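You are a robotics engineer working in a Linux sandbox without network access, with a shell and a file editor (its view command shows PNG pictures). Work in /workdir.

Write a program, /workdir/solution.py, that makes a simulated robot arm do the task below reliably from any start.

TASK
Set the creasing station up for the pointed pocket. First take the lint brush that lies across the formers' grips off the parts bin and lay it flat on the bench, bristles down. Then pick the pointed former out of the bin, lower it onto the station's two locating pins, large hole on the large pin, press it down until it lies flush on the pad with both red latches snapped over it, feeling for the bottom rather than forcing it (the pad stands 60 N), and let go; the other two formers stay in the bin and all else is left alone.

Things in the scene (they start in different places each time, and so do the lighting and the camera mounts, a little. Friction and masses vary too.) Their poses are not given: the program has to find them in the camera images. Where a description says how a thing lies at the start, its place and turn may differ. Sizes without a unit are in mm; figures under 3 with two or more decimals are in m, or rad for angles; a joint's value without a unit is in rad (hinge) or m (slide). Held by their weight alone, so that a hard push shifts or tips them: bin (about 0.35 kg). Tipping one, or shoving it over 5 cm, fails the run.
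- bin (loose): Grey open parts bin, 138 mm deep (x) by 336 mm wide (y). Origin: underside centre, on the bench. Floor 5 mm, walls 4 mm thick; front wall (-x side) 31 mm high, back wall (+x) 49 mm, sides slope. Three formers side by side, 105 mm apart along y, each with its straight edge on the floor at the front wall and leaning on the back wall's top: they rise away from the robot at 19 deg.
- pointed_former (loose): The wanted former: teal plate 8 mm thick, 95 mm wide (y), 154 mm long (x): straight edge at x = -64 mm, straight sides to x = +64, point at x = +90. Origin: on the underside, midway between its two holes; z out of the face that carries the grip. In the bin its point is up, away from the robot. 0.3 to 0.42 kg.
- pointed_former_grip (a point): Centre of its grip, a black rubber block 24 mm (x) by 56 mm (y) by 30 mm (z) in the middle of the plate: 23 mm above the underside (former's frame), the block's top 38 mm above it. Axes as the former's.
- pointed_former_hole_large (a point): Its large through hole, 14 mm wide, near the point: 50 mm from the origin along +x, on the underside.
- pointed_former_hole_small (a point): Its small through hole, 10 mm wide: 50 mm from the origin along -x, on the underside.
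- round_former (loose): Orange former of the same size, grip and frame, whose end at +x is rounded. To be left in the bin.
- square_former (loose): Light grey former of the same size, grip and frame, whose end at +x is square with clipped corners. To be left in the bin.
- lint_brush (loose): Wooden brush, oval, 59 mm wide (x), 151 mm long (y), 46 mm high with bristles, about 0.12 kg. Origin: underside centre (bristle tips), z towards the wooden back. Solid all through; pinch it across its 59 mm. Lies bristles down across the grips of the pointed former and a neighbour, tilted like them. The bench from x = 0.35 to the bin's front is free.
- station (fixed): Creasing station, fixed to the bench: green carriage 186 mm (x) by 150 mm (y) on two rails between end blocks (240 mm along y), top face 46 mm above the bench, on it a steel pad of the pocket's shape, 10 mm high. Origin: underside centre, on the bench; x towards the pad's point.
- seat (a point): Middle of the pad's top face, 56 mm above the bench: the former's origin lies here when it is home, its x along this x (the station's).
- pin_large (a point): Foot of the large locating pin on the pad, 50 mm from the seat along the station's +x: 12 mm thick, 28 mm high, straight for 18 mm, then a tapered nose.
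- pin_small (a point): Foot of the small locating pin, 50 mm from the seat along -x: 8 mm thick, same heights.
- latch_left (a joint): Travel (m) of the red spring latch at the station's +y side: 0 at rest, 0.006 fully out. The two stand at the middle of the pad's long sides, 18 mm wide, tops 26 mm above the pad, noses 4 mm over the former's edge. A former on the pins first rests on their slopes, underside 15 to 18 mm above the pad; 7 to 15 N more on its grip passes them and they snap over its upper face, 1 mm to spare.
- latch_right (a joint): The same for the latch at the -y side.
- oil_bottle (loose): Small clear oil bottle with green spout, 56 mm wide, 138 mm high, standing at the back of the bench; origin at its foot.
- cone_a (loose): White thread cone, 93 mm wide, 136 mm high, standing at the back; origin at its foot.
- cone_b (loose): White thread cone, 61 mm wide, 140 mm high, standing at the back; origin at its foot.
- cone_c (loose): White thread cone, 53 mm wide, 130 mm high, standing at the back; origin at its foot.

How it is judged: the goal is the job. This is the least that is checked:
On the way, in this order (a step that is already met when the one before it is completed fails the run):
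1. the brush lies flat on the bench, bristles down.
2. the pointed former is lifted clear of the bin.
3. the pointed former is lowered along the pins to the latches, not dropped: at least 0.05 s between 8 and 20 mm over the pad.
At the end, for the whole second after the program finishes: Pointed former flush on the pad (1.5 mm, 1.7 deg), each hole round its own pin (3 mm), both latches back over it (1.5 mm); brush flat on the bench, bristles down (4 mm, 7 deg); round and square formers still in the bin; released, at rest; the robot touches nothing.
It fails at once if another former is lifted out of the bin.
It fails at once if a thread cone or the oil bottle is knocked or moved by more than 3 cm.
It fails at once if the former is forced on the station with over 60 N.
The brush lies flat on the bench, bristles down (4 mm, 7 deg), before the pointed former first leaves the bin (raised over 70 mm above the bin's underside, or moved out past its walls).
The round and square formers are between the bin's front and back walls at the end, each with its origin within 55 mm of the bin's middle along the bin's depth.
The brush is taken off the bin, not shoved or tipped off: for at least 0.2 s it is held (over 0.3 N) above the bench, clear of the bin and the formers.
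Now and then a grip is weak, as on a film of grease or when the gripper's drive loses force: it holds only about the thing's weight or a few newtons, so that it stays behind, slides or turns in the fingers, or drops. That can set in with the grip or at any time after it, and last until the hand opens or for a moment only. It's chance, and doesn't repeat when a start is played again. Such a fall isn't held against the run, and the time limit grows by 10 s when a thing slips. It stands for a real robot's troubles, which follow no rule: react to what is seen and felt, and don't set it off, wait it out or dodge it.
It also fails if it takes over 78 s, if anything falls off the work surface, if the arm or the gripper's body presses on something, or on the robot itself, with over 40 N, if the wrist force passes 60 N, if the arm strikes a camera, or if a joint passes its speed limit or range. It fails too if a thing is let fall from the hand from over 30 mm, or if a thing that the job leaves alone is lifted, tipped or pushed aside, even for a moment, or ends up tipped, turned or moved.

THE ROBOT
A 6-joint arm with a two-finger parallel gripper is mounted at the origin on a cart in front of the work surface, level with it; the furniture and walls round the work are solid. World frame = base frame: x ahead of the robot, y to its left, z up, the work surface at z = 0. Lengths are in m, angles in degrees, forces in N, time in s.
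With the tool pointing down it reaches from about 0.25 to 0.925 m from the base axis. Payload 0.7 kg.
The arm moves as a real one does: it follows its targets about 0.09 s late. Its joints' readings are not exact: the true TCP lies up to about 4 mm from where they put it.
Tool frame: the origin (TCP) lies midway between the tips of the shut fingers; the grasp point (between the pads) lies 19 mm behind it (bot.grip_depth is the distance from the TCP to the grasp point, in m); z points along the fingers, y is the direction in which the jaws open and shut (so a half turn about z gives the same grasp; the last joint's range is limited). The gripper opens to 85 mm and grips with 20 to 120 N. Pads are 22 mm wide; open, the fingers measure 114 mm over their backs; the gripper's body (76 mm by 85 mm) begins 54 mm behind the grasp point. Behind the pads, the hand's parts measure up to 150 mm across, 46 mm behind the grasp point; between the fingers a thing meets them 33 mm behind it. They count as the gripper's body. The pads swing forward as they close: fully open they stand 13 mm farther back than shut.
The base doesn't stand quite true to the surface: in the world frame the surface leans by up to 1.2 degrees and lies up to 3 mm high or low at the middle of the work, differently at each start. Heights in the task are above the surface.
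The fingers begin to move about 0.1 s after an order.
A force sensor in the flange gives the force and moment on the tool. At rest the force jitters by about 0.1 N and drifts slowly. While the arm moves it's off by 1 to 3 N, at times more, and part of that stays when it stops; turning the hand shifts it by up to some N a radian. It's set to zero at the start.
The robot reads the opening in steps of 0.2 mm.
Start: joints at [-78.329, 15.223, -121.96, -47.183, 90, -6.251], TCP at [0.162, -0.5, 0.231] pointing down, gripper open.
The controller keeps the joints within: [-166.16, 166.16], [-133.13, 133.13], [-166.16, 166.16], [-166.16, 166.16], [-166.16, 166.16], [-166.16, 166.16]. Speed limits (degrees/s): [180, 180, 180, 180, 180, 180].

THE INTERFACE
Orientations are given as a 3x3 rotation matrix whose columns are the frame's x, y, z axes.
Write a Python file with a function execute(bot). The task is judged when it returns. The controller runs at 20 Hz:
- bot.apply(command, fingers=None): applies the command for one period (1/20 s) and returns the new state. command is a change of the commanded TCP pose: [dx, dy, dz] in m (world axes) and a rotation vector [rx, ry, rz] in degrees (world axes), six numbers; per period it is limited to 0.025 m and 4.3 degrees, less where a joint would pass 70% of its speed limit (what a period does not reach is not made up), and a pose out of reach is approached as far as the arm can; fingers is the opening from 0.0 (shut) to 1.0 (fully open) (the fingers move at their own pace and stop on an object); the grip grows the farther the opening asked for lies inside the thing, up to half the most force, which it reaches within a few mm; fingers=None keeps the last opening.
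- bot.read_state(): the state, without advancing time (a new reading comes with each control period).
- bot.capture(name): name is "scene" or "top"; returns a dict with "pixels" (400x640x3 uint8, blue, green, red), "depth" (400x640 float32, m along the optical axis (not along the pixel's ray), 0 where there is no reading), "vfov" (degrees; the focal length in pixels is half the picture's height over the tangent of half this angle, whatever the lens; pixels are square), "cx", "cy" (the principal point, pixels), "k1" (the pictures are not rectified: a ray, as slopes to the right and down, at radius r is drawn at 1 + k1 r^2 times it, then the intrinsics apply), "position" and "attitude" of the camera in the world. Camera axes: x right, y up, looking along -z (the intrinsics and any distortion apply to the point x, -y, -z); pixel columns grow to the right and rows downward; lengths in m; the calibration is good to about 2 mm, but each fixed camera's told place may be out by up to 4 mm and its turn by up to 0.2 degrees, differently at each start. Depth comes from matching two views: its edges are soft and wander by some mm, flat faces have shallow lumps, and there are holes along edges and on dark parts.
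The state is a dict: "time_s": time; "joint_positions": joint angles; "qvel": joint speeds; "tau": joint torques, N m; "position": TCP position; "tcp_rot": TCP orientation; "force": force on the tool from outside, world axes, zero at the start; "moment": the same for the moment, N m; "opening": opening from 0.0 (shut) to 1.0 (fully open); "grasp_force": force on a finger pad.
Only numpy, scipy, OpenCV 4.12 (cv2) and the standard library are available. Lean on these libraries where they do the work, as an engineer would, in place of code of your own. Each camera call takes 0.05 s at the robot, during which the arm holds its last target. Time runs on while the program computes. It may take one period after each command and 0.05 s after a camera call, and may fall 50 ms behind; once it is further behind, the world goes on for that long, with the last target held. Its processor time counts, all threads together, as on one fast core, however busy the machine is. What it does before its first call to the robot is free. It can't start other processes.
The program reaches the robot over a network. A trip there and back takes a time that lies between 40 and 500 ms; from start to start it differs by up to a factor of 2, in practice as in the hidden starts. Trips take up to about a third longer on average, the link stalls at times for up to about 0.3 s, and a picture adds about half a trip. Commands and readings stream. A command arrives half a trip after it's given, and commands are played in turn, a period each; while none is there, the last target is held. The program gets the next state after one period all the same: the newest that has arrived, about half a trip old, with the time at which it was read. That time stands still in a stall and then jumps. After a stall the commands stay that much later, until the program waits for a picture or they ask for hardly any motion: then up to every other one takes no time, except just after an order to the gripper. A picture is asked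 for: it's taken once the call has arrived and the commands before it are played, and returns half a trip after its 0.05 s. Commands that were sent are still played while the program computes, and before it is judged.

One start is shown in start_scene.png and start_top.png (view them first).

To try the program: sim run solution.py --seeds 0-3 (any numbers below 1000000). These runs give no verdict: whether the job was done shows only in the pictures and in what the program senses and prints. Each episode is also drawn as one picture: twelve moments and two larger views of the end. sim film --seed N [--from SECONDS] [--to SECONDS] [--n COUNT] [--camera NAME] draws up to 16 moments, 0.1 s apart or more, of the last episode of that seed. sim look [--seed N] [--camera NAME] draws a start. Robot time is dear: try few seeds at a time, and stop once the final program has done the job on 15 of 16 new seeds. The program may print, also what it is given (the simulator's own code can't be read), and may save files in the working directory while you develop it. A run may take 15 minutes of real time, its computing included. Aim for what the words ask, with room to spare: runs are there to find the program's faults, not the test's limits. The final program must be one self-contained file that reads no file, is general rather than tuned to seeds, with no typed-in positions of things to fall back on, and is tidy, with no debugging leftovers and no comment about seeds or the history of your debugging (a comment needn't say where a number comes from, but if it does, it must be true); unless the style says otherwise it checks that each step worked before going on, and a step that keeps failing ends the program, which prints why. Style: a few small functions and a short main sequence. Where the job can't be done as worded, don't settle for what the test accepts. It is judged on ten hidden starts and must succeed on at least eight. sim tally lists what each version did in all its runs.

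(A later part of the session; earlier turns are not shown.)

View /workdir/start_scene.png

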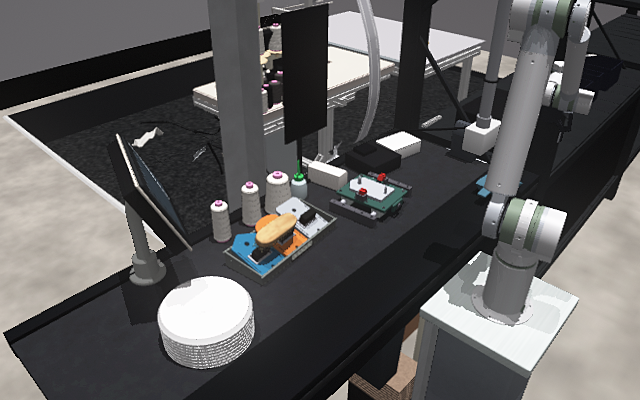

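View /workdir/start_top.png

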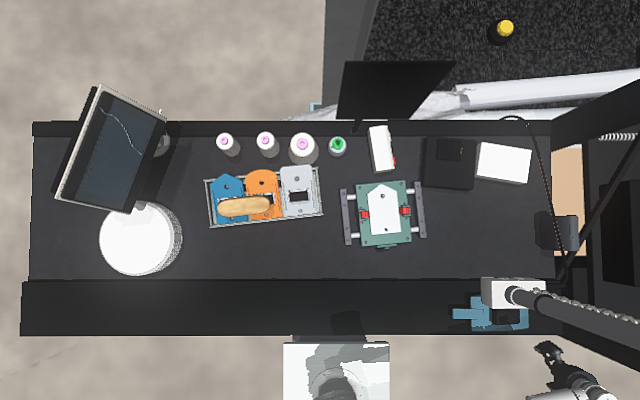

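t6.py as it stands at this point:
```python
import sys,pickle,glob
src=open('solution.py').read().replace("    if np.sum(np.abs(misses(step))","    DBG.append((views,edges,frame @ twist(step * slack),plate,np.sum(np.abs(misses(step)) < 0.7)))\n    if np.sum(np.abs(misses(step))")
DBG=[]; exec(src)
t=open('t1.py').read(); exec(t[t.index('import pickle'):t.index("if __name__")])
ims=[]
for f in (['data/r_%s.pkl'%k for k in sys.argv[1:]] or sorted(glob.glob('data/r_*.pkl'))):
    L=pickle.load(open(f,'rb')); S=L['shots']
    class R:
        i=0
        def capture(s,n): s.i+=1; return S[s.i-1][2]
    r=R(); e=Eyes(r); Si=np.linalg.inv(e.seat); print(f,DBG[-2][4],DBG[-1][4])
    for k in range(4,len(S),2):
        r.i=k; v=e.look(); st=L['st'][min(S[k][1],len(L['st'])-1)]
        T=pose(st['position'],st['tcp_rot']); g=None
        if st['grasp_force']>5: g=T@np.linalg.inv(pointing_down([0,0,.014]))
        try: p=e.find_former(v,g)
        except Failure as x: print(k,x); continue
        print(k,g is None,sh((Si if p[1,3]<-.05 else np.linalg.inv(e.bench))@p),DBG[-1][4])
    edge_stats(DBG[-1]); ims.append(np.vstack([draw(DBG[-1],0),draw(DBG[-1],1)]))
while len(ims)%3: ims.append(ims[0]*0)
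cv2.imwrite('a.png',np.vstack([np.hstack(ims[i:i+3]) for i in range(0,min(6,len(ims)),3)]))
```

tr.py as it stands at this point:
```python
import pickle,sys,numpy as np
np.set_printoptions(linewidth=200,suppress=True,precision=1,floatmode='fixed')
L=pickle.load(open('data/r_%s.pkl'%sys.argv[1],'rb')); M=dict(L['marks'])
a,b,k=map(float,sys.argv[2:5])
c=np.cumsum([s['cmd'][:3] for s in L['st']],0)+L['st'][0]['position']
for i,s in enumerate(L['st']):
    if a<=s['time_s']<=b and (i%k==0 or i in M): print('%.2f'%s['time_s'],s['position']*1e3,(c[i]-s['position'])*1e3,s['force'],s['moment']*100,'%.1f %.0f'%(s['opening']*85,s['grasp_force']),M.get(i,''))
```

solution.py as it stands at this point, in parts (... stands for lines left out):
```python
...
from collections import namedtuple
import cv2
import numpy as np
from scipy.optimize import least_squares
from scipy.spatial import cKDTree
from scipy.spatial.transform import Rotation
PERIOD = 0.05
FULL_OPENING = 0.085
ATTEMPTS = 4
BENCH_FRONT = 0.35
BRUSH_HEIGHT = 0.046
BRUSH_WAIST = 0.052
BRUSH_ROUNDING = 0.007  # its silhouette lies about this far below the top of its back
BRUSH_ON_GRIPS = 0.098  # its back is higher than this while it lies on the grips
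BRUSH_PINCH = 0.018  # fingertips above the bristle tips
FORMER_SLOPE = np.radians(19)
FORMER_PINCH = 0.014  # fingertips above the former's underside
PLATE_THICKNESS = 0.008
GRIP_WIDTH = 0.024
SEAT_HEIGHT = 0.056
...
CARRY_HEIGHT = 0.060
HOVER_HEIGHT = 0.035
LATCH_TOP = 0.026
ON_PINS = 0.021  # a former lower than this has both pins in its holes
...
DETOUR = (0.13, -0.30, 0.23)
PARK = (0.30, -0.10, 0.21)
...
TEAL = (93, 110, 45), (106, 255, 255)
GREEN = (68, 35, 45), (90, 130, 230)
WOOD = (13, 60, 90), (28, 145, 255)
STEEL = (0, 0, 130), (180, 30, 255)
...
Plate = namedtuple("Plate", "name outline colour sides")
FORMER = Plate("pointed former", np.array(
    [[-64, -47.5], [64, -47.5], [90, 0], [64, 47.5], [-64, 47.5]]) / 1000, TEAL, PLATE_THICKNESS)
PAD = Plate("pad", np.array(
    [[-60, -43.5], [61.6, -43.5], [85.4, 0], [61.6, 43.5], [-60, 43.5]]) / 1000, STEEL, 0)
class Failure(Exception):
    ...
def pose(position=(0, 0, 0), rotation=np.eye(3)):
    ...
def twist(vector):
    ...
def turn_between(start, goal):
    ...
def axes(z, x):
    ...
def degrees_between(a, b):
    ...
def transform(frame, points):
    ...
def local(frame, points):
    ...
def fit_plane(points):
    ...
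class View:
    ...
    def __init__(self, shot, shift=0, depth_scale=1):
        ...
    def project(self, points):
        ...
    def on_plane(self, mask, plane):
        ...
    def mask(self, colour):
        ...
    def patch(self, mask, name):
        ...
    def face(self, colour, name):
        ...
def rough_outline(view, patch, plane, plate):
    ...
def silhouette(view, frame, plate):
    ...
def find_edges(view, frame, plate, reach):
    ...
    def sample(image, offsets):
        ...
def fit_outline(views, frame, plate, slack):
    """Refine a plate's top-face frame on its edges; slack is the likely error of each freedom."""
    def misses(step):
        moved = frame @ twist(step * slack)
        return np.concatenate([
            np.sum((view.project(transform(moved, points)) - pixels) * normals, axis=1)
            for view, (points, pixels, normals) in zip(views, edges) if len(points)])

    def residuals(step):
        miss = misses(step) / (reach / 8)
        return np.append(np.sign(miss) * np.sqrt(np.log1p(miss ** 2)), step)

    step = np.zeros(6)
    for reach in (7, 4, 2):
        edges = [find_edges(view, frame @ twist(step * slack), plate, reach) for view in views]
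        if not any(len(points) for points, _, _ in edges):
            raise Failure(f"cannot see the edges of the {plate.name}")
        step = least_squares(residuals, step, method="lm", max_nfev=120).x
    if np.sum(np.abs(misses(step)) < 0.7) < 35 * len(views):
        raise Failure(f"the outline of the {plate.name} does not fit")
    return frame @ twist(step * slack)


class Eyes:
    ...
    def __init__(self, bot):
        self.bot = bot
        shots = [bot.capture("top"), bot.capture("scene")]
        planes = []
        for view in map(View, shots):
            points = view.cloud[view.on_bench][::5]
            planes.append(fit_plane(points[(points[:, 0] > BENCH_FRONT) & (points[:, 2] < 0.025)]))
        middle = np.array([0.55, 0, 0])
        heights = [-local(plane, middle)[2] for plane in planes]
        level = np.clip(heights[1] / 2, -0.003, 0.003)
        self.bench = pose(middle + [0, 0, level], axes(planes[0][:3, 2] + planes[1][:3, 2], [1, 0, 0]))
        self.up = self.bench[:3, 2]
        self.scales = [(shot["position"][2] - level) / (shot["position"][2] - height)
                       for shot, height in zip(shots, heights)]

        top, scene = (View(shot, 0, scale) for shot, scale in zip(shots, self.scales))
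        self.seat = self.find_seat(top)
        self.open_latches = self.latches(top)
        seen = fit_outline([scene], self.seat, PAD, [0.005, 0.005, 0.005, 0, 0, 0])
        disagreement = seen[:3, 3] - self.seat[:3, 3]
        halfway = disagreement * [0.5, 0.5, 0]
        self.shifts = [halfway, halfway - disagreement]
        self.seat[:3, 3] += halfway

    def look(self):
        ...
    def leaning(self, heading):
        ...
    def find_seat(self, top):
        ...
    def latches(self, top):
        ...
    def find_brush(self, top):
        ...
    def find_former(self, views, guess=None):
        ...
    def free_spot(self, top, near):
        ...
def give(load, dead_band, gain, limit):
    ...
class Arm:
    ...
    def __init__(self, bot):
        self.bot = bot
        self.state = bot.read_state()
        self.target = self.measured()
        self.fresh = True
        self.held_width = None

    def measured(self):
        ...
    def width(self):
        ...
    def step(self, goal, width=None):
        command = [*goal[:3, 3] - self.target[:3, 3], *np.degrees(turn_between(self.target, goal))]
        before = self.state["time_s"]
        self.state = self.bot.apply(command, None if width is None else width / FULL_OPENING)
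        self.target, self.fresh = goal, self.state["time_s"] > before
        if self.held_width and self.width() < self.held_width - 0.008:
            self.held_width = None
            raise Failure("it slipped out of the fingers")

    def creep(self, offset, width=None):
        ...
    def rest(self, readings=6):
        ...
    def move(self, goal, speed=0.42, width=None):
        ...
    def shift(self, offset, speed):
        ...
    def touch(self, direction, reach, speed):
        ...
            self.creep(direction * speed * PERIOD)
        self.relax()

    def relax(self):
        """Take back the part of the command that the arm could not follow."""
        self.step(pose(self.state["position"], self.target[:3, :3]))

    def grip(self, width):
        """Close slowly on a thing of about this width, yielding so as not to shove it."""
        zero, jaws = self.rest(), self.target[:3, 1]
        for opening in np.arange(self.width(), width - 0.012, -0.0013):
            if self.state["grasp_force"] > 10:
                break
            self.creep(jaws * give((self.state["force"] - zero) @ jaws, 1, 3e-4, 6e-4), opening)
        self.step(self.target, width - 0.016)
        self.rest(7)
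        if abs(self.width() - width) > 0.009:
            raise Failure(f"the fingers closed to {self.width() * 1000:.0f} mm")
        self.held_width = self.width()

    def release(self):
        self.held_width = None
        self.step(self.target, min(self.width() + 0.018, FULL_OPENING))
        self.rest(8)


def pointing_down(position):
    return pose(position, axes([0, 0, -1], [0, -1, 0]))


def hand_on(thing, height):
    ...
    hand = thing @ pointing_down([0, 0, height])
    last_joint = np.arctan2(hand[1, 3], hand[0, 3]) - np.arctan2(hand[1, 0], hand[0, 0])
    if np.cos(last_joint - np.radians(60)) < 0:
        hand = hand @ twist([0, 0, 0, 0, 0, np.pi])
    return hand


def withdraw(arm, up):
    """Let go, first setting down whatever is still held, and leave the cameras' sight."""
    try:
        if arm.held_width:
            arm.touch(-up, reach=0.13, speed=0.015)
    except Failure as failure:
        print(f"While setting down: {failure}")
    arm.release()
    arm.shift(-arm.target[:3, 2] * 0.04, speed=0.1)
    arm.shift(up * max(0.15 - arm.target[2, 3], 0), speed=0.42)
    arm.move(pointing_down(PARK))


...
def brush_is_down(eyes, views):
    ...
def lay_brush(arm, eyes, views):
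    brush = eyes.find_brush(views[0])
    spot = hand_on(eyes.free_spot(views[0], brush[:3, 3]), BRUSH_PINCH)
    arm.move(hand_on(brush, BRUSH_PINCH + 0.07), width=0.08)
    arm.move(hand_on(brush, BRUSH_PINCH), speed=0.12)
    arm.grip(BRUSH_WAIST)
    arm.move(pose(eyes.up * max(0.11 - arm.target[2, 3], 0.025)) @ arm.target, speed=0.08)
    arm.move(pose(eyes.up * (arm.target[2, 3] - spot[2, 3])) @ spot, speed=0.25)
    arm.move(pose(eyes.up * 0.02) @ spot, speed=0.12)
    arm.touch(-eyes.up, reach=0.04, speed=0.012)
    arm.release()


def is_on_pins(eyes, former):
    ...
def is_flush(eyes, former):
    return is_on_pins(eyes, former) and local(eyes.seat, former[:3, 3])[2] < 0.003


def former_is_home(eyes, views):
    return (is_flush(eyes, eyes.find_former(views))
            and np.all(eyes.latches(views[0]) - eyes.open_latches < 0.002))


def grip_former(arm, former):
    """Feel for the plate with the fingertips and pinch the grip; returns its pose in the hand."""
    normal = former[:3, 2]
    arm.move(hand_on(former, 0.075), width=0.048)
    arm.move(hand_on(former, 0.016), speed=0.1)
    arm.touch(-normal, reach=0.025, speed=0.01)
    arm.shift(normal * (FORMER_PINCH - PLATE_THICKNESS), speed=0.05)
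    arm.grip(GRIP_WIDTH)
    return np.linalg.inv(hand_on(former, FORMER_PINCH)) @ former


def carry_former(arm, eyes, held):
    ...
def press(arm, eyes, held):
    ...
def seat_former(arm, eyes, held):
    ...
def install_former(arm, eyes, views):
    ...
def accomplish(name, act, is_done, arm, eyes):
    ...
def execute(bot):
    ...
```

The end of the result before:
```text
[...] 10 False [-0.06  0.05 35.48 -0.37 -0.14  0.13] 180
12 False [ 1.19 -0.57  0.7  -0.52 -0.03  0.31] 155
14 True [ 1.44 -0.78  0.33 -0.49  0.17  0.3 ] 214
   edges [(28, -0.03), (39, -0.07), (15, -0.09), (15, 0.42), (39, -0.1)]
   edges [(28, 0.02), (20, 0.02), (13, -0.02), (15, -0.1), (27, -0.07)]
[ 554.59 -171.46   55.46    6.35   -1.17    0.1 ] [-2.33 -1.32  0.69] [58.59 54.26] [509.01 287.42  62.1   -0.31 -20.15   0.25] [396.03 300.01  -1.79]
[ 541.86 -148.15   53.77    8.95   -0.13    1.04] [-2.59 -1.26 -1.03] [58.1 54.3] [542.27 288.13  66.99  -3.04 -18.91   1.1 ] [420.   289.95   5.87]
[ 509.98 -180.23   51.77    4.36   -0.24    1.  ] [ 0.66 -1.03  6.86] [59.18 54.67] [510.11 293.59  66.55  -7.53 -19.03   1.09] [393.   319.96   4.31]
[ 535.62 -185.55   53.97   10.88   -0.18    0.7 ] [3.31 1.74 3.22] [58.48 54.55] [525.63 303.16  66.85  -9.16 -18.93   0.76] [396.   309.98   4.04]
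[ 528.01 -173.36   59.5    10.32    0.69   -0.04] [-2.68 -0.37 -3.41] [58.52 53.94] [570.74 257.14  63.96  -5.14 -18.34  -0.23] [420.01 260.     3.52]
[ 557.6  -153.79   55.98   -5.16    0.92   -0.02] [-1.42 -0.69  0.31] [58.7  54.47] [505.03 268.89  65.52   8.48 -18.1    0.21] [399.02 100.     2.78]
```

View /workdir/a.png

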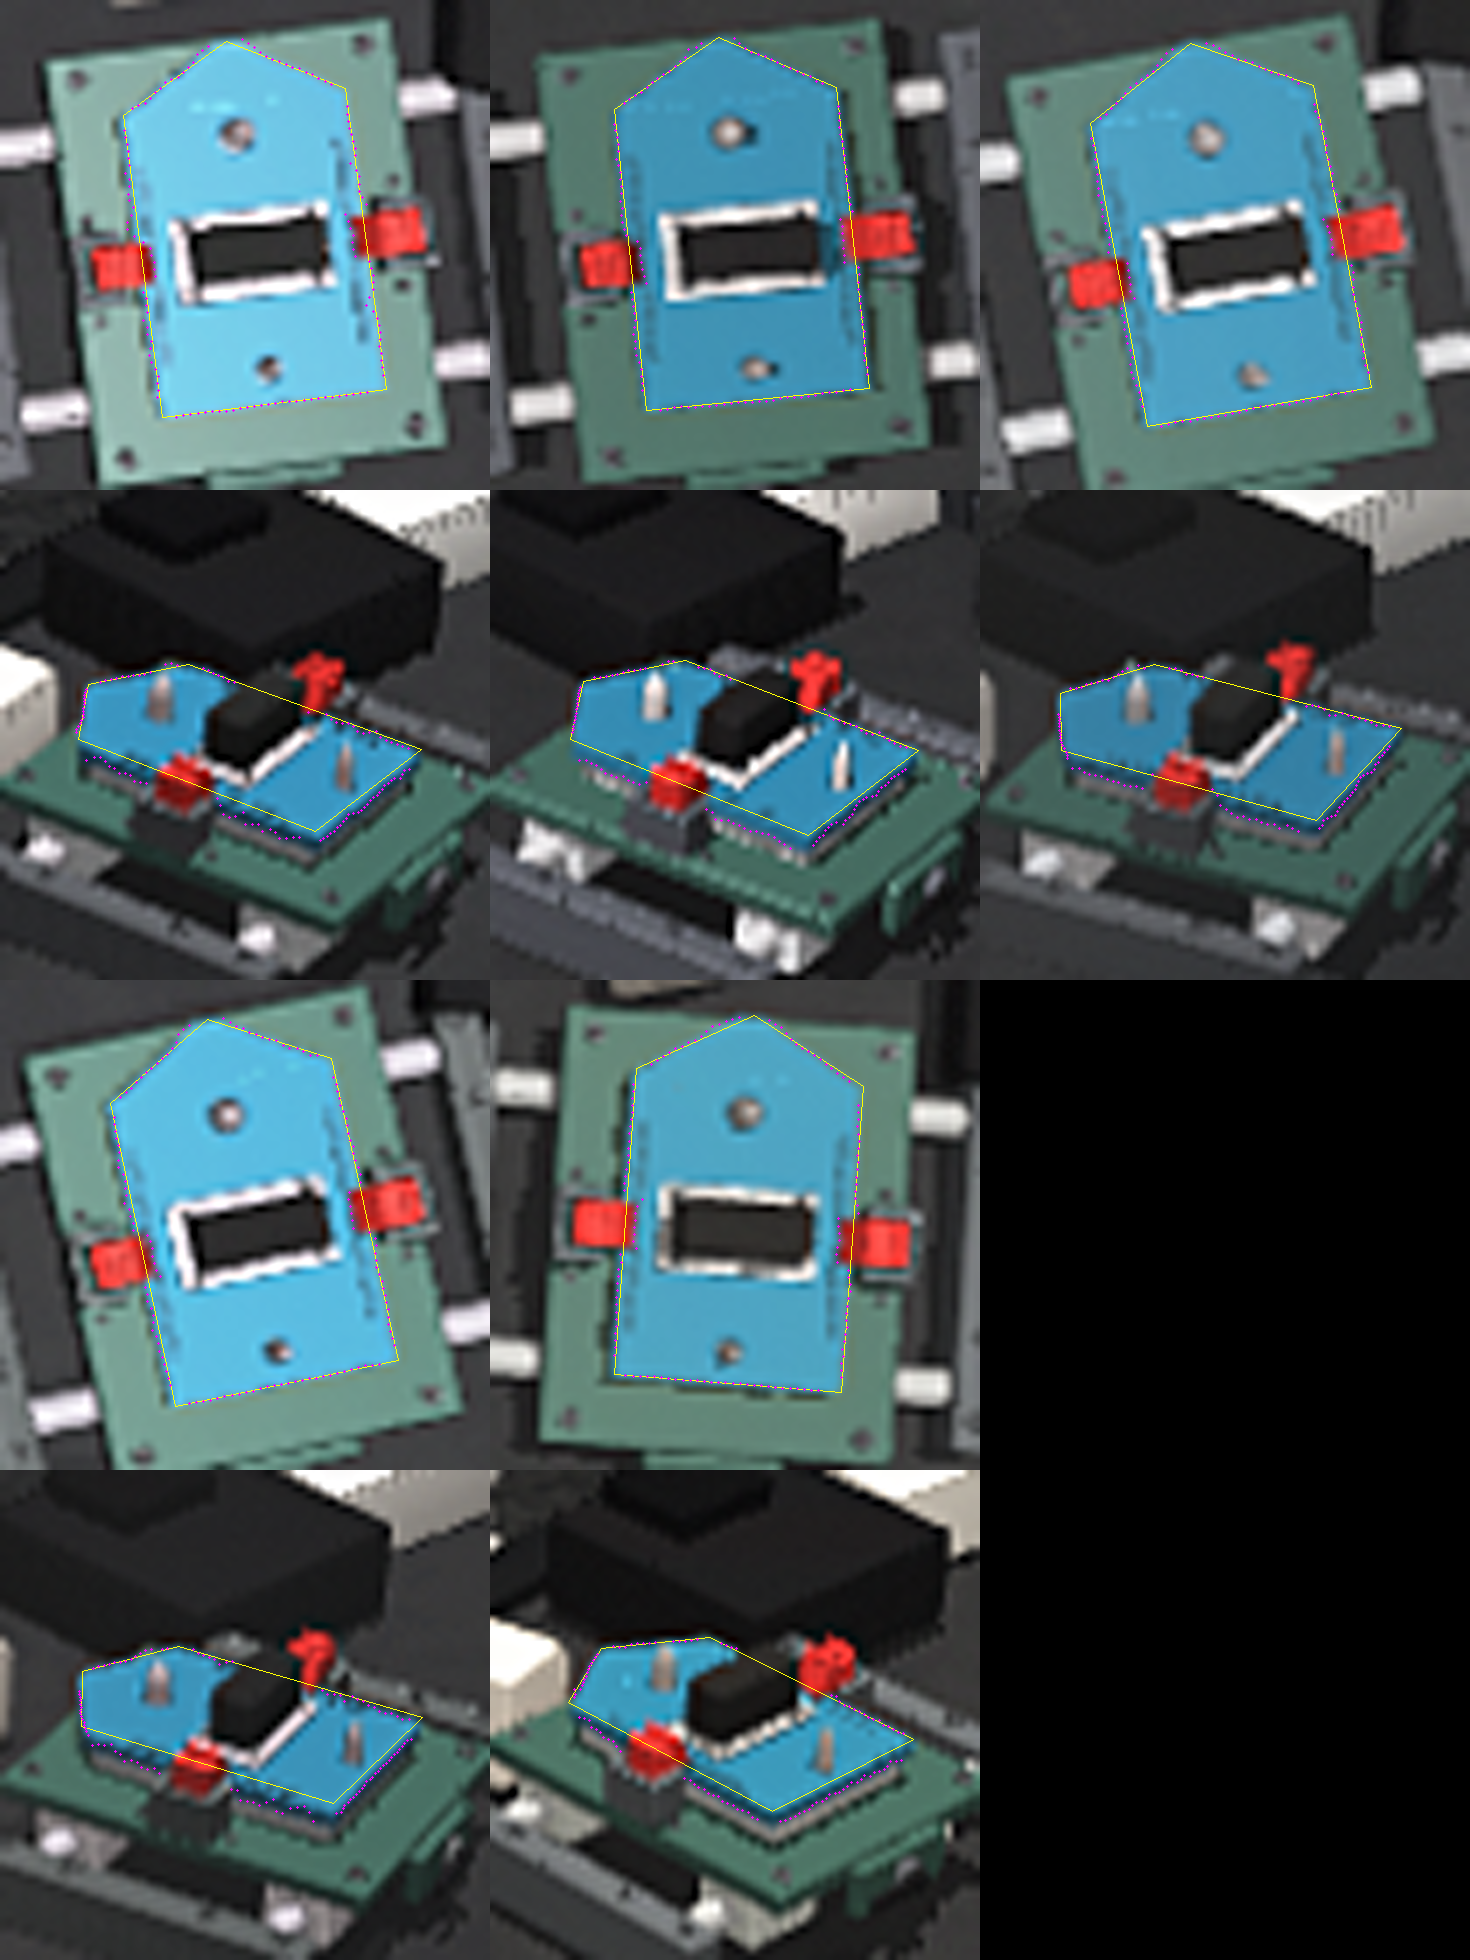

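```bash
cd /workdir; python3 - <<'E'
s=open('solution.py').read()
def rep(a,b):
    global s
    assert a in s,a
    s=s.replace(a,b)
rep('''    if np.sum(np.abs(misses(step)) < 0.7) < 35 * len(views):
''','''    expected = sum(len(silhouette(view, frame, plate)[0]) for view in views)
    if np.sum(np.abs(misses(step)) < 0.7) < 0.42 * expected:
''')
rep('''    def grip(self, width):
        """Close''','''    def close(self, width):
        """Close''')
rep('''        self.rest(7)
        if abs(self.width() - width) > 0.009:
            raise Failure(f"the fingers closed to {self.width() * 1000:.0f} mm")
        self.held_width = self.width()
''','''        self.rest(7)

    def grip(self, width):
        """Take a firm hold of a thing of about this width, afresh if the pads feel weak."""
        for _ in range(ATTEMPTS):
            self.close(width)
            if abs(self.width() - width) > 0.009:
                raise Failure(f"the fingers closed to {self.width() * 1000:.0f} mm")
            if self.state["grasp_force"] > 45:
                self.held_width = self.width()
                return
            print(f"Weak grip ({self.state['grasp_force']:.0f} N): gripping again")
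            self.release()
        raise Failure("the grip stays weak")
''')
rep('''    try:
        if arm.held_width:
            arm.touch(-up, reach=0.13, speed=0.015)
    except Failure as failure:
        print(f"While setting down: {failure}")
    arm.release()
''','''    arm.held_width = None
    arm.rest(3)
    if arm.state["grasp_force"] > 5:
        arm.touch(-up, reach=0.15, speed=0.015)
    arm.release()
''')
rep('''    arm.touch(-eyes.up, reach=0.04, speed=0.012)
    arm.release()
''','''    arm.touch(-eyes.up, reach=0.04, speed=0.012)
    arm.release()
''')
rep("[2] < 0.003\n\n\ndef former_is","[2] < 0.004\n\n\ndef former_is")
rep("width=0.048","width=0.046")
rep("open_latches","resting_latches")
open('solution.py','w').write(s)
E
grep -n "def withdraw" -A14 solution.py
```

```text
444:def withdraw(arm, up):
445-    """Let go, first setting down whatever is still held, and leave the cameras' sight."""
446-    arm.held_width = None
447-    arm.rest(3)
448-    if arm.state["grasp_force"] > 5:
449-        arm.touch(-up, reach=0.15, speed=0.015)
450-    arm.release()
451-    arm.shift(-arm.target[:3, 2] * 0.04, speed=0.1)
452-    arm.shift(up * max(0.15 - arm.target[2, 3], 0), speed=0.42)
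453-    arm.move(pointing_down(PARK))
454-
455-
456-# ---------------------------------------------------------------- the job
457-
458-def brush_is_down(eyes, views):
```

```bash
cd /workdir; python3 - <<'E'
s=open('solution.py').read()
def rep(a,b):
    global s
    assert a in s,a
    s=s.replace(a,b)
rep('''    arm.held_width = None
    arm.rest(3)
    if arm.state["grasp_force"] > 5:
        arm.touch(-up, reach=0.15, speed=0.015)
    arm.release()
''','''    if arm.closed:
        arm.held_width = None
        arm.rest(3)
        if arm.state["grasp_force"] > 2:
            arm.touch(-up, reach=0.15, speed=0.015)
        arm.release()
''')
rep('''        self.fresh = True
        self.held_width = None
''','''        self.fresh = True
        self.closed, self.held_width = False, None
''')
rep('''        zero, jaws = self.rest(), self.target[:3, 1]
''','''        zero, jaws, self.closed = self.rest(), self.target[:3, 1], True
''')
rep('''    def release(self):
        self.held_width = None
''','''    def release(self):
        self.closed, self.held_width = False, None
''')
rep('''            self.held_width = None
            raise Failure("it slipped''','''            raise Failure("it slipped''')
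open('solution.py','w').write(s)
E
cat solution.py logw.py > dev.py && sim run dev.py --seeds 5-10
```

```text
seed 5: ran (41.16 s, 1.12 s of it while the program computed)
  peaks (forces smoothed over 0.04 s; joint_speed as a share of its limit): {'wrist_N': 17.85, 'joint_speed': 0.42}
  printed:
      0.0 latches [58.1 54.3]
      2.8 find_brush [ -7.75 289.09  62.05  -2.83 -19.    -0.  ]
      2.8 find_brush [ -7.75 289.09  62.05  -2.83 -19.    -0.  ]
      2.8 free_spot [420.   299.95   6.05]
      7.9 grip 49.3 mm 61 N
      12.3 relax (array([420.15, 299.4 ,  24.24]), array([-0.84, -2.32, 14.  ]))
      15.7 find_brush [-125.04  302.68   -0.42   -0.53    2.6     0.11]
    Laying the brush down: done
      16.2 find_former [  7.06 340.92  26.43  -4.16 -19.     0.  ]
      16.2 find_former [  7.06 340.92  26.43  -4.16 -19.     0.  ]
      21.3 relax (array([556.55, 340.33,  36.64]), array([-3.84, -1.51,  7.58]))
      23.4 grip 22.8 mm 59 N
      27.1 find_former [ 4.48  0.44 64.24 -0.12 -0.42 -0.1 ]
      28.6 find_former [ 0.02  0.11 35.15 -0.19  0.38 -0.35]
      35.7 relax (array([ 539.95, -150.42,   63.92]), array([-2.31,  0.65, 14.31]))
      36.0 find_former [ 2.85 -0.11  0.03 -0.76  0.72  0.09]
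      39.2 find_former [ 0.17  0.26  2.76 -0.29  0.52  4.2 ]
      39.2 latches [58.02 54.4 ]
    Installing the former: done
    log 493602
seed 6: ran (39.98 s, 0.99 s of it while the program computed)
  peaks (forces smoothed over 0.04 s; joint_speed as a share of its limit): {'wrist_N': 19.02, 'joint_speed': 0.48}
  printed:
      0.0 latches [58.21 54.84]
      2.6 find_brush [-21.05 244.84  63.81  -1.04 -19.     0.  ]
      2.6 find_brush [-21.05 244.84  63.81  -1.04 -19.     0.  ]
      2.6 free_spot [411.01 249.99   4.37]
      7.6 grip 49.8 mm 61 N
      11.9 relax (array([411.58, 249.73,  23.8 ]), array([-0.96, -2.08, 11.18]))
      15.3 find_brush [-131.23  251.53    0.12   -0.23    0.32   -0.55]
    Laying the brush down: done
      15.9 find_former [-10.45 293.21  27.79  -2.47 -19.     0.  ]
      15.9 find_former [-10.45 293.21  27.79  -2.47 -19.     0.  ]
      20.8 relax (array([538.66, 293.16,  36.88]), array([-2.92, -1.66,  9.46]))
      22.8 grip 22.8 mm 59 N
      26.4 find_former [ 6.19 -0.49 60.93 -0.22 -0.55 -1.33]
      27.8 find_former [-1.59 -0.63 35.84  0.68 -0.24  0.65]
      34.7 relax (array([ 547.1 , -174.17,   70.51]), array([-7.17,  3.81, 14.92]))
      35.0 find_former [ 2.57 -1.07 -0.55 -0.15 -0.04  0.22]
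      38.2 find_former [ 1.67 -0.86 -0.19 -0.5   0.13  0.18]
      38.2 latches [58.19 54.92]
    Installing the former: done
    log 521769
seed 7: ran (51.38 s, 0.95 s of it while the program computed)
  peaks (forces smoothed over 0.04 s; joint_speed as a share of its limit): {'wrist_N': 23.55, 'joint_speed': 0.42}
  printed:
      0.0 latches [58.36 54.17]
      2.5 find_brush [  6.6  311.57  62.95  -5.   -19.     0.  ]
      2.5 find_brush [  6.6  311.57  62.95  -5.   -19.     0.  ]
      2.5 free_spot [420.01 309.98   1.26]
      7.7 grip 50.3 mm 61 N
      12.6 relax (array([420.55, 309.73,  20.36]), array([-2.08, -1.99,  8.72]))
      16.1 find_brush [-125.12  310.62    0.67   -1.05    0.52   -0.5 ]
    Laying the brush down: done
      16.7 find_former [ 12.79 258.34  27.24  -2.99 -19.    -0.  ]
      16.7 find_former [ 12.79 258.34  27.24  -2.99 -19.    -0.  ]
      21.3 relax (array([560.62, 257.7 ,  36.28]), array([-4.34, -1.66,  7.43]))
      23.4 grip 22.8 mm 59 N
    Installing the former: it slipped out of the fingers
      27.5 find_former [ 24.9  254.17  29.99  -3.97 -19.    -0.  ]
      27.5 find_former [ 24.9  254.17  29.99  -3.97 -19.    -0.  ]
      32.2 relax (array([572.64, 253.48,  39.09]), array([-5.94, -1.16,  7.57]))
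      34.2 grip 22.8 mm 58 N
      37.7 find_former [ 2.07 -0.4  58.8  -0.09 -1.85 -0.39]
      39.1 find_former [ 0.37 -0.54 35.07 -0.46  0.05 -0.12]
      46.1 relax (array([ 486.13, -151.18,   66.21]), array([-5.46,  2.19, 15.51]))
      46.5 find_former [ 1.76 -1.39 -0.72 -0.17 -0.25  0.23]
      49.6 find_former [ 0.53 -0.66  2.18 -0.1   1.11  3.04]
      49.6 latches [58.15 54.13]
    Installing the former: done
    log 506460
seed 8: ran (41.63 s, 0.92 s of it while the program computed)
  peaks (forces smoothed over 0.04 s; joint_speed as a share of its limit): {'wrist_N': 23.71, 'joint_speed': 0.42}
  printed:
      0.0 latches [58.28 53.16]
      2.6 find_brush [  0.84 283.88  61.27   6.41 -19.    -0.  ]
      2.6 find_brush [  0.84 283.88  61.27   6.41 -19.    -0.  ]
      2.6 free_spot [420.   280.     2.36]
      7.7 grip 49.6 mm 61 N
      12.5 relax (array([420.45, 279.93,  20.5 ]), array([-3.57, -0.25, 13.5 ]))
      15.9 find_brush [-123.53  281.7    -0.38   -1.42    0.86    1.01]
    Laying the brush down: done
      16.4 find_former [ 12.23 337.23  27.93   4.43 -19.    -0.  ]
      16.4 find_former [ 12.23 337.23  27.93   4.43 -19.    -0.  ]
      21.8 relax (array([562.1 , 337.09,  32.23]), array([-5.35,  0.37,  5.59]))
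      23.9 grip 22.8 mm 59 N
      27.7 find_former [ 3.13  1.21 64.24 -1.12 -0.75 -0.09]
      29.3 find_former [ 0.39 -1.63 34.21  0.35 -0.5  -0.54]
      36.4 relax (array([ 502.1 , -190.46,   69.41]), array([-4.23,  3.42, 14.2 ]))
      36.7 find_former [ 1.97 -1.11 -0.18  0.66 -0.24  0.79]
      39.8 find_former [ 0.7  -0.59  1.66  0.23  0.43  2.24]
      39.8 latches [58.36 53.66]
    Installing the former: done
    log 501693
seed 9: ran (41.35 s, 1.0 s of it while the program computed)
  peaks (forces smoothed over 0.04 s; joint_speed as a share of its limit): {'wrist_N': 18.36, 'joint_speed': 0.54}
  printed:
      0.0 latches [58.62 54.49]
      2.6 find_brush [ -8.76 292.45  61.51   3.46 -19.    -0.  ]
      2.6 find_brush [ -8.76 292.45  61.51   3.46 -19.    -0.  ]
      2.6 free_spot [420.01 290.     1.34]
      7.7 grip 49.8 mm 61 N
      12.4 relax (array([420.26, 290.11,  18.62]), array([-2.17, -2.36,  8.45]))
      15.9 find_brush [-125.01  291.87   -2.53   -0.54    3.54    0.08]
    Laying the brush down: done
      16.4 find_former [ -2.86 348.98  26.47   5.63 -19.     0.  ]
      16.4 find_former [ -2.86 348.98  26.47   5.63 -19.     0.  ]
      21.6 relax (array([546.56, 348.99,  31.05]), array([-5.19, -1.49,  7.33]))
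      23.6 grip 22.5 mm 59 N
      27.2 find_former [ 4.25  1.85 63.77  0.02 -1.07 -0.73]
      28.7 find_former [ 0.71 -1.61 33.89  0.18 -0.47 -0.18]
      35.9 relax (array([ 552.97, -146.39,   69.71]), array([-6.64,  3.34, 12.89]))
      36.2 find_former [ 1.09 -0.57  0.44  0.21  0.03  0.4 ]
      39.6 find_former [ 0.55 -0.46  1.57 -0.57  0.86  1.66]
      39.6 latches [58.7 54.4]
    Installing the former: done
    log 508234
seed 10: ran (40.15 s, 0.94 s of it while the program computed)
  peaks (forces smoothed over 0.04 s; joint_speed as a share of its limit): {'wrist_N': 14.18, 'joint_speed': 0.44}
  printed:
      0.0 latches [58.72 54.25]
      2.6 find_brush [  6.92 304.73  62.96  -6.09 -19.     0.  ]
      2.6 find_brush [  6.92 304.73  62.96  -6.09 -19.     0.  ]
      2.6 free_spot [420.01 299.97   5.4 ]
      7.8 grip 49.6 mm 61 N
      12.2 relax (array([420.58, 299.64,  25.34]), array([-0.95, -0.7 ,  8.95]))
      15.6 find_brush [-125.07  301.22   -1.94   -1.77    0.93    0.18]
    Laying the brush down: done
      16.1 find_former [ 13.37 255.26  27.41  -6.27 -19.     0.  ]
      16.1 find_former [ 13.37 255.26  27.41  -6.27 -19.     0.  ]
      20.8 relax (array([562.75, 254.94,  35.52]), array([-3.1 , -0.92,  6.77]))
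      22.9 grip 22.8 mm 59 N
      26.5 find_former [ 2.25 -1.65 60.5  -0.07 -0.58 -0.61]
      27.9 find_former [-0.   -0.32 34.8   0.81 -0.24  0.64]
      35.0 relax (array([ 531.55, -186.35,   68.61]), array([-2.77,  1.69, 13.53]))
      35.3 find_former [ 2.    0.06  0.12 -0.56  0.15  0.43]
      38.5 find_former [ 0.87 -0.4   0.1  -1.03  0.24  0.15]
      38.5 latches [58.8  53.88]
    Installing the former: done
    log 524681
seed 5 drawn, picture: /workdir/pics/film_18_5.png
seed 6 drawn, picture: /workdir/pics/film_18_6.png
seed 7 drawn, picture: /workdir/pics/film_18_7.png
seed 8 drawn, picture: /workdir/pics/film_18_8.png
seed 9 drawn, picture: /workdir/pics/film_18_9.png
seed 10 drawn, picture: /workdir/pics/film_18_10.png
6 run
```

```bash
cd /workdir; python3 t6.py 493602 506460 501693; cat > t7.py <<'E'
import pickle,sys,glob,numpy as np
np.set_printoptions(linewidth=200,suppress=True,precision=1,floatmode='fixed')
for f in sorted(glob.glob('data/r_*.pkl')):
    L=pickle.load(open(f,'rb')); st=L['st']
    r=[i for i,m in L['marks'] if m=='relax' and st[i-1]['position'][1]<0]
    if not r: continue
    e=r[0]; b=[i for i,m in L['marks'] if m=='find_former' and i<e][-1]
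    F=np.array([s['force'] for s in st[b:e+8]]); z=np.array([s['position'][2] for s in st[b:e+8]]); h=(z-z.min())*1e3
    F-=F[(h>29)&(h<34)].mean(0)
    print(f[7:13],*[F[(h>lo)&(h<=hi)].mean(0) for lo,hi in((24,28),(20,24),(17,20),(12,17),(3,9))],'peak latch %.1f end %.1f'%(F[h>5,2].max(),np.linalg.norm(F,axis=1).max()))
E
python3 t7.py; python3 tr.py 506460 23.3 25 1
```

View /workdir/a.png

```text
data/r_493602.pkl 126 57
4 True [  7.19 341.06  26.1   -4.02 -19.     0.  ] 227
6 True [  7.06 340.92  26.43  -4.16 -19.     0.  ] 225
8 False [ 4.48  0.44 64.21 -0.09 -0.45 -0.1 ] 157
10 False [ 0.    0.1  35.13 -0.19  0.38 -0.34] 172
12 False [ 2.71 -0.11  0.04 -0.67  0.68  0.08] 149
14 True [ 0.17  0.26  2.76 -0.29  0.52  4.2 ] 211
   edges [(28, 0.09), (38, 0.01), (15, 0.03), (15, -0.1), (39, -0.05)]
   edges [(28, -0.53), (24, -0.2), (13, 0.04), (15, 0.22), (30, -0.01)]
data/r_506460.pkl 126 58
4 True [ 12.73 258.34  27.31  -3.01 -19.    -0.  ] 226
6 True [ 12.79 258.34  27.24  -2.99 -19.    -0.  ] 226
8 True [ 24.9  254.17  29.99  -3.97 -19.    -0.  ] 227
10 False [ 2.03 -0.41 58.8  -0.06 -1.91 -0.35] 169
12 False [ 0.29 -0.53 35.02 -0.45  0.03 -0.13] 171
14 False [ 1.81 -1.37 -0.72 -0.24 -0.07  0.19] 144
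16 True [ 0.53 -0.66  2.18 -0.1   1.11  3.04] 202
   edges [(28, 0.1), (39, 0.03), (15, 0.13), (15, -0.02), (39, -0.07)]
   edges [(28, -0.29), (25, -0.48), (13, 0.03), (15, 0.01), (29, 0.25)]
data/r_501693.pkl 126 59
4 True [ 12.24 337.23  27.91   4.46 -19.     0.  ] 211
6 True [ 12.23 337.23  27.93   4.43 -19.    -0.  ] 208
8 False [ 3.09  1.23 64.25 -1.16 -0.75 -0.09] 183
10 False [ 0.38 -1.61 34.21  0.37 -0.44 -0.56] 180
12 False [ 1.92 -1.07 -0.15  0.51 -0.22  0.76] 158
14 True [ 0.7  -0.59  1.66  0.23  0.43  2.24] 216
   edges [(28, 0.08), (38, -0.1), (15, 0.09), (15, 0.06), (37, -0.1)]
   edges [(28, -0.36), (24, -0.24), (13, -0.09), (15, 0.16), (28, 0.21)]
489781 [ 0.0  0.1 -0.0] [ 0.1  0.1 -0.1] [-0.7 -0.6  0.7] [-0.9  0.6  9.1] [ 0.9 -0.3  2.9] peak latch 11.9 end 28.8
493602 [-0.3 -0.4 -0.2] [1.2 0.4 0.7] [3.0 4.1 3.7] [0.8 2.3 7.8] [ 2.8 -0.8  3.8] peak latch 10.9 end 20.2
497089 [0.8 0.6 0.5] [ 0.3  0.1 -0.2] [ 0.1 -0.1  0.8] [0.1 0.2 8.2] [ 2.3 -0.8  2.4] peak latch 11.2 end 25.4
501693 [0.6 0.0 0.1] [-0.2 -0.1  0.0] [-0.2 -0.5  0.7] [-0.2  0.2  8.7] [ 1.7 -1.0  3.5] peak latch 11.3 end 27.3
506460 [-0.4  0.3  0.5] [-0.3  0.0 -0.0] [-0.6  0.9  1.0] [-1.0  1.7  7.6] [0.8 0.6 2.9] peak latch 10.9 end 26.7
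508234 [-0.6  0.3  0.2] [-0.2  0.3 -0.3] [ 0.2 -0.8  0.8] [ 0.3 -1.3  8.0] [ 2.7 -5.1  3.0] peak latch 10.3 end 21.0
521769 [-0.0  0.3  0.3] [0.0 0.4 0.4] [-0.7  1.3  1.1] [-0.9  1.9  7.4] [0.0 0.1 2.5] peak latch 10.2 end 22.9
524681 [0.3 0.2 0.2] [0.4 0.4 0.3] [ 0.7 -0.9  1.2] [ 0.1 -0.3  8.6] [ 2.9 -3.9  3.1] peak latch 11.6 end 18.2
535448 [ 0.2  0.9 -0.1] [0.0 0.5 0.1] [-0.3 -0.0  1.0] [-0.6  0.7  7.8] [ 1.3 -0.7  2.7] peak latch 11.4 end 27.3
540312 [-0.1 -0.3  0.3] [0.1 0.2 0.2] [0.0 0.4 0.7] [-1.0  0.6  8.4] [-0.8 -0.2  3.3] peak latch 11.0 end 28.3
23.30 [558.2 256.7  42.3] [ 0.0  0.8 -0.4] [-1.9 -0.7  1.8] [-0.4 29.9 -4.2] 22.8 59 
23.35 [558.2 256.7  42.3] [ 0.0  0.8 -0.4] [-1.8 -0.8  1.9] [ 0.2 28.9 -4.0] 22.8 59 
23.39 [558.2 256.7  42.3] [0.1 0.8 0.0] [-2.1 -0.9  1.8] [ 0.5 28.7 -2.8] 22.8 59 grip
23.45 [558.2 256.7  42.3] [0.1 0.8 1.3] [-1.9 -1.0  1.7] [ 0.6 29.4 -5.2] 22.8 59 
23.50 [558.2 256.7  42.3] [0.3 0.8 3.4] [-2.0 -0.9  1.6] [-0.6 28.8 -4.2] 22.8 59 
23.55 [558.2 256.7  42.4] [0.4 0.7 6.1] [-1.1 -0.7 -1.1] [-5.4 32.7 -6.6] 22.8 58 
23.60 [558.0 256.6  42.8] [0.8 0.7 9.2] [ 0.3 -0.7 -3.1] [-0.4 43.2 -0.5] 22.8 52 
23.64 [557.8 256.5  43.7] [ 1.3  0.8 12.3] [-0.4 -1.0 -3.5] [-2.2 50.4  0.2] 22.8 51 
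23.69 [557.7 256.5  45.9] [ 1.6  0.7 14.5] [-0.4 -1.1 -4.4] [-0.5 53.4 -0.4] 22.8 50 
23.74 [558.0 256.6  49.2] [ 1.6  0.5 15.9] [ 0.3 -0.5 -3.8] [-1.4 49.4 -0.9] 22.8 49 
23.80 [558.4 256.8  54.1] [ 1.4  0.2 16.0] [-0.8 -0.8 -4.7] [-1.2 51.0 -1.8] 22.8 48 
23.85 [558.8 256.9  58.8] [ 1.3 -0.0 16.1] [-0.8 -0.8 -4.4] [-0.5 50.6 -2.6] 22.8 47 
23.89 [559.1 257.0  63.0] [ 1.3 -0.2 16.7] [-0.4 -0.7 -3.6] [ 0.4 51.0 -0.6] 22.8 45 
23.95 [559.4 257.2  69.0] [ 1.2 -0.5 15.1] [-1.3 -1.1 -4.2] [-0.1 50.6 -1.7] 22.8 43 
24.00 [559.7 257.3  74.2] [ 1.1 -0.7 14.0] [-1.0  0.1 -3.5] [ 1.3 49.7 -1.2] 22.8 39 
24.05 [560.1 257.4  79.3] [ 0.9 -0.9 12.4] [-0.3 -0.7 -2.6] [-0.8 47.0 -1.2] 22.8 33 
24.10 [560.2 257.7  84.0] [ 0.9 -1.2 10.5] [-9.4  0.1 -1.5] [ 22.7 252.8  -0.6] 19.7 7 
24.15 [560.7 257.8  88.7] [ 0.6 -1.3  7.8] [-0.8 -0.6  0.9] [ 4.5 23.4 -0.2] 11.5 0 
24.20 [560.9 257.9  92.6] [ 0.3 -1.4  3.9] [ 0.1 -0.9  1.6] [-0.1 20.5 -0.1] 8.2 0 
24.25 [561.0 257.9  95.6] [ 0.3 -1.4  0.9] [-0.8 -1.3  1.0] [-3.8 23.8 -2.6] 8.0 0 
24.30 [561.0 257.9  97.8] [ 0.3 -1.4 -1.2] [-0.0 -1.0  2.4] [-3.1 21.1 -1.2] 8.0 0 
24.35 [561.0 257.9  98.6] [ 0.3 -1.4 -2.1] [-0.5 -0.9  1.0] [-1.8 22.8 -1.5] 8.0 0 
24.40 [560.9 257.7  98.4] [ 0.4 -1.3 -1.9] [-0.6 -1.1 -0.5] [-2.0 25.0 -2.2] 8.0 0 
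24.45 [561.0 257.4  98.3] [ 0.3 -1.0 -1.8] [-1.3 -1.4  0.1] [-1.5 25.1 -2.8] 8.0 0 
24.48 [561.1 257.2  98.3] [ 0.2 -0.8 -1.8] [-1.0 -1.7  0.0] [-3.4 23.7 -3.6] 8.0 0 
24.54 [561.2 256.9  98.3] [ 0.0 -0.4 -1.8] [-0.7 -1.7  0.2] [-2.9 24.0 -2.7] 15.0 0 
24.60 [561.3 256.6  98.3] [-0.1 -0.2 -1.8] [-1.0 -1.1  0.4] [-1.5 25.0 -2.6] 23.7 0 
24.65 [561.4 256.5  98.3] [-0.1 -0.0 -1.8] [-1.1 -0.6  0.7] [-1.6 24.1 -2.6] 25.8 0 
24.70 [561.4 256.4  98.3] [-0.2  0.1 -1.8] [-1.2 -1.1  0.9] [-3.2 22.9 -2.6] 26.1 0 
24.74 [561.5 256.3  98.3] [-0.2  0.1 -1.8] [-0.9 -1.3  0.9] [-1.7 23.5 -1.8] 26.1 0 
24.80 [561.5 256.3  98.3] [-0.4  0.2 -1.2] [-0.9 -1.2  0.8] [-1.8 23.7 -2.6] 26.1 0 
24.85 [561.5 256.2  98.3] [-1.0  0.2  0.4] [-0.9 -0.9  0.9] [-3.0 23.1 -2.9] 26.1 0 
24.90 [561.5 256.2  98.3] [-1.9  0.2  3.0] [-0.6 -1.3  0.7] [-3.3 22.0 -2.1] 26.1 0 
24.95 [561.4 256.2  98.0] [-3.0  0.3  6.6] [-0.4 -1.0  1.6] [-4.1 21.4 -0.8] 26.1 0 
25.00 [560.9 256.0  97.7] [-4.0  0.5 11.0] [-0.2 -1.1  0.2] [-3.9 20.3 -1.8] 26.1 0
```

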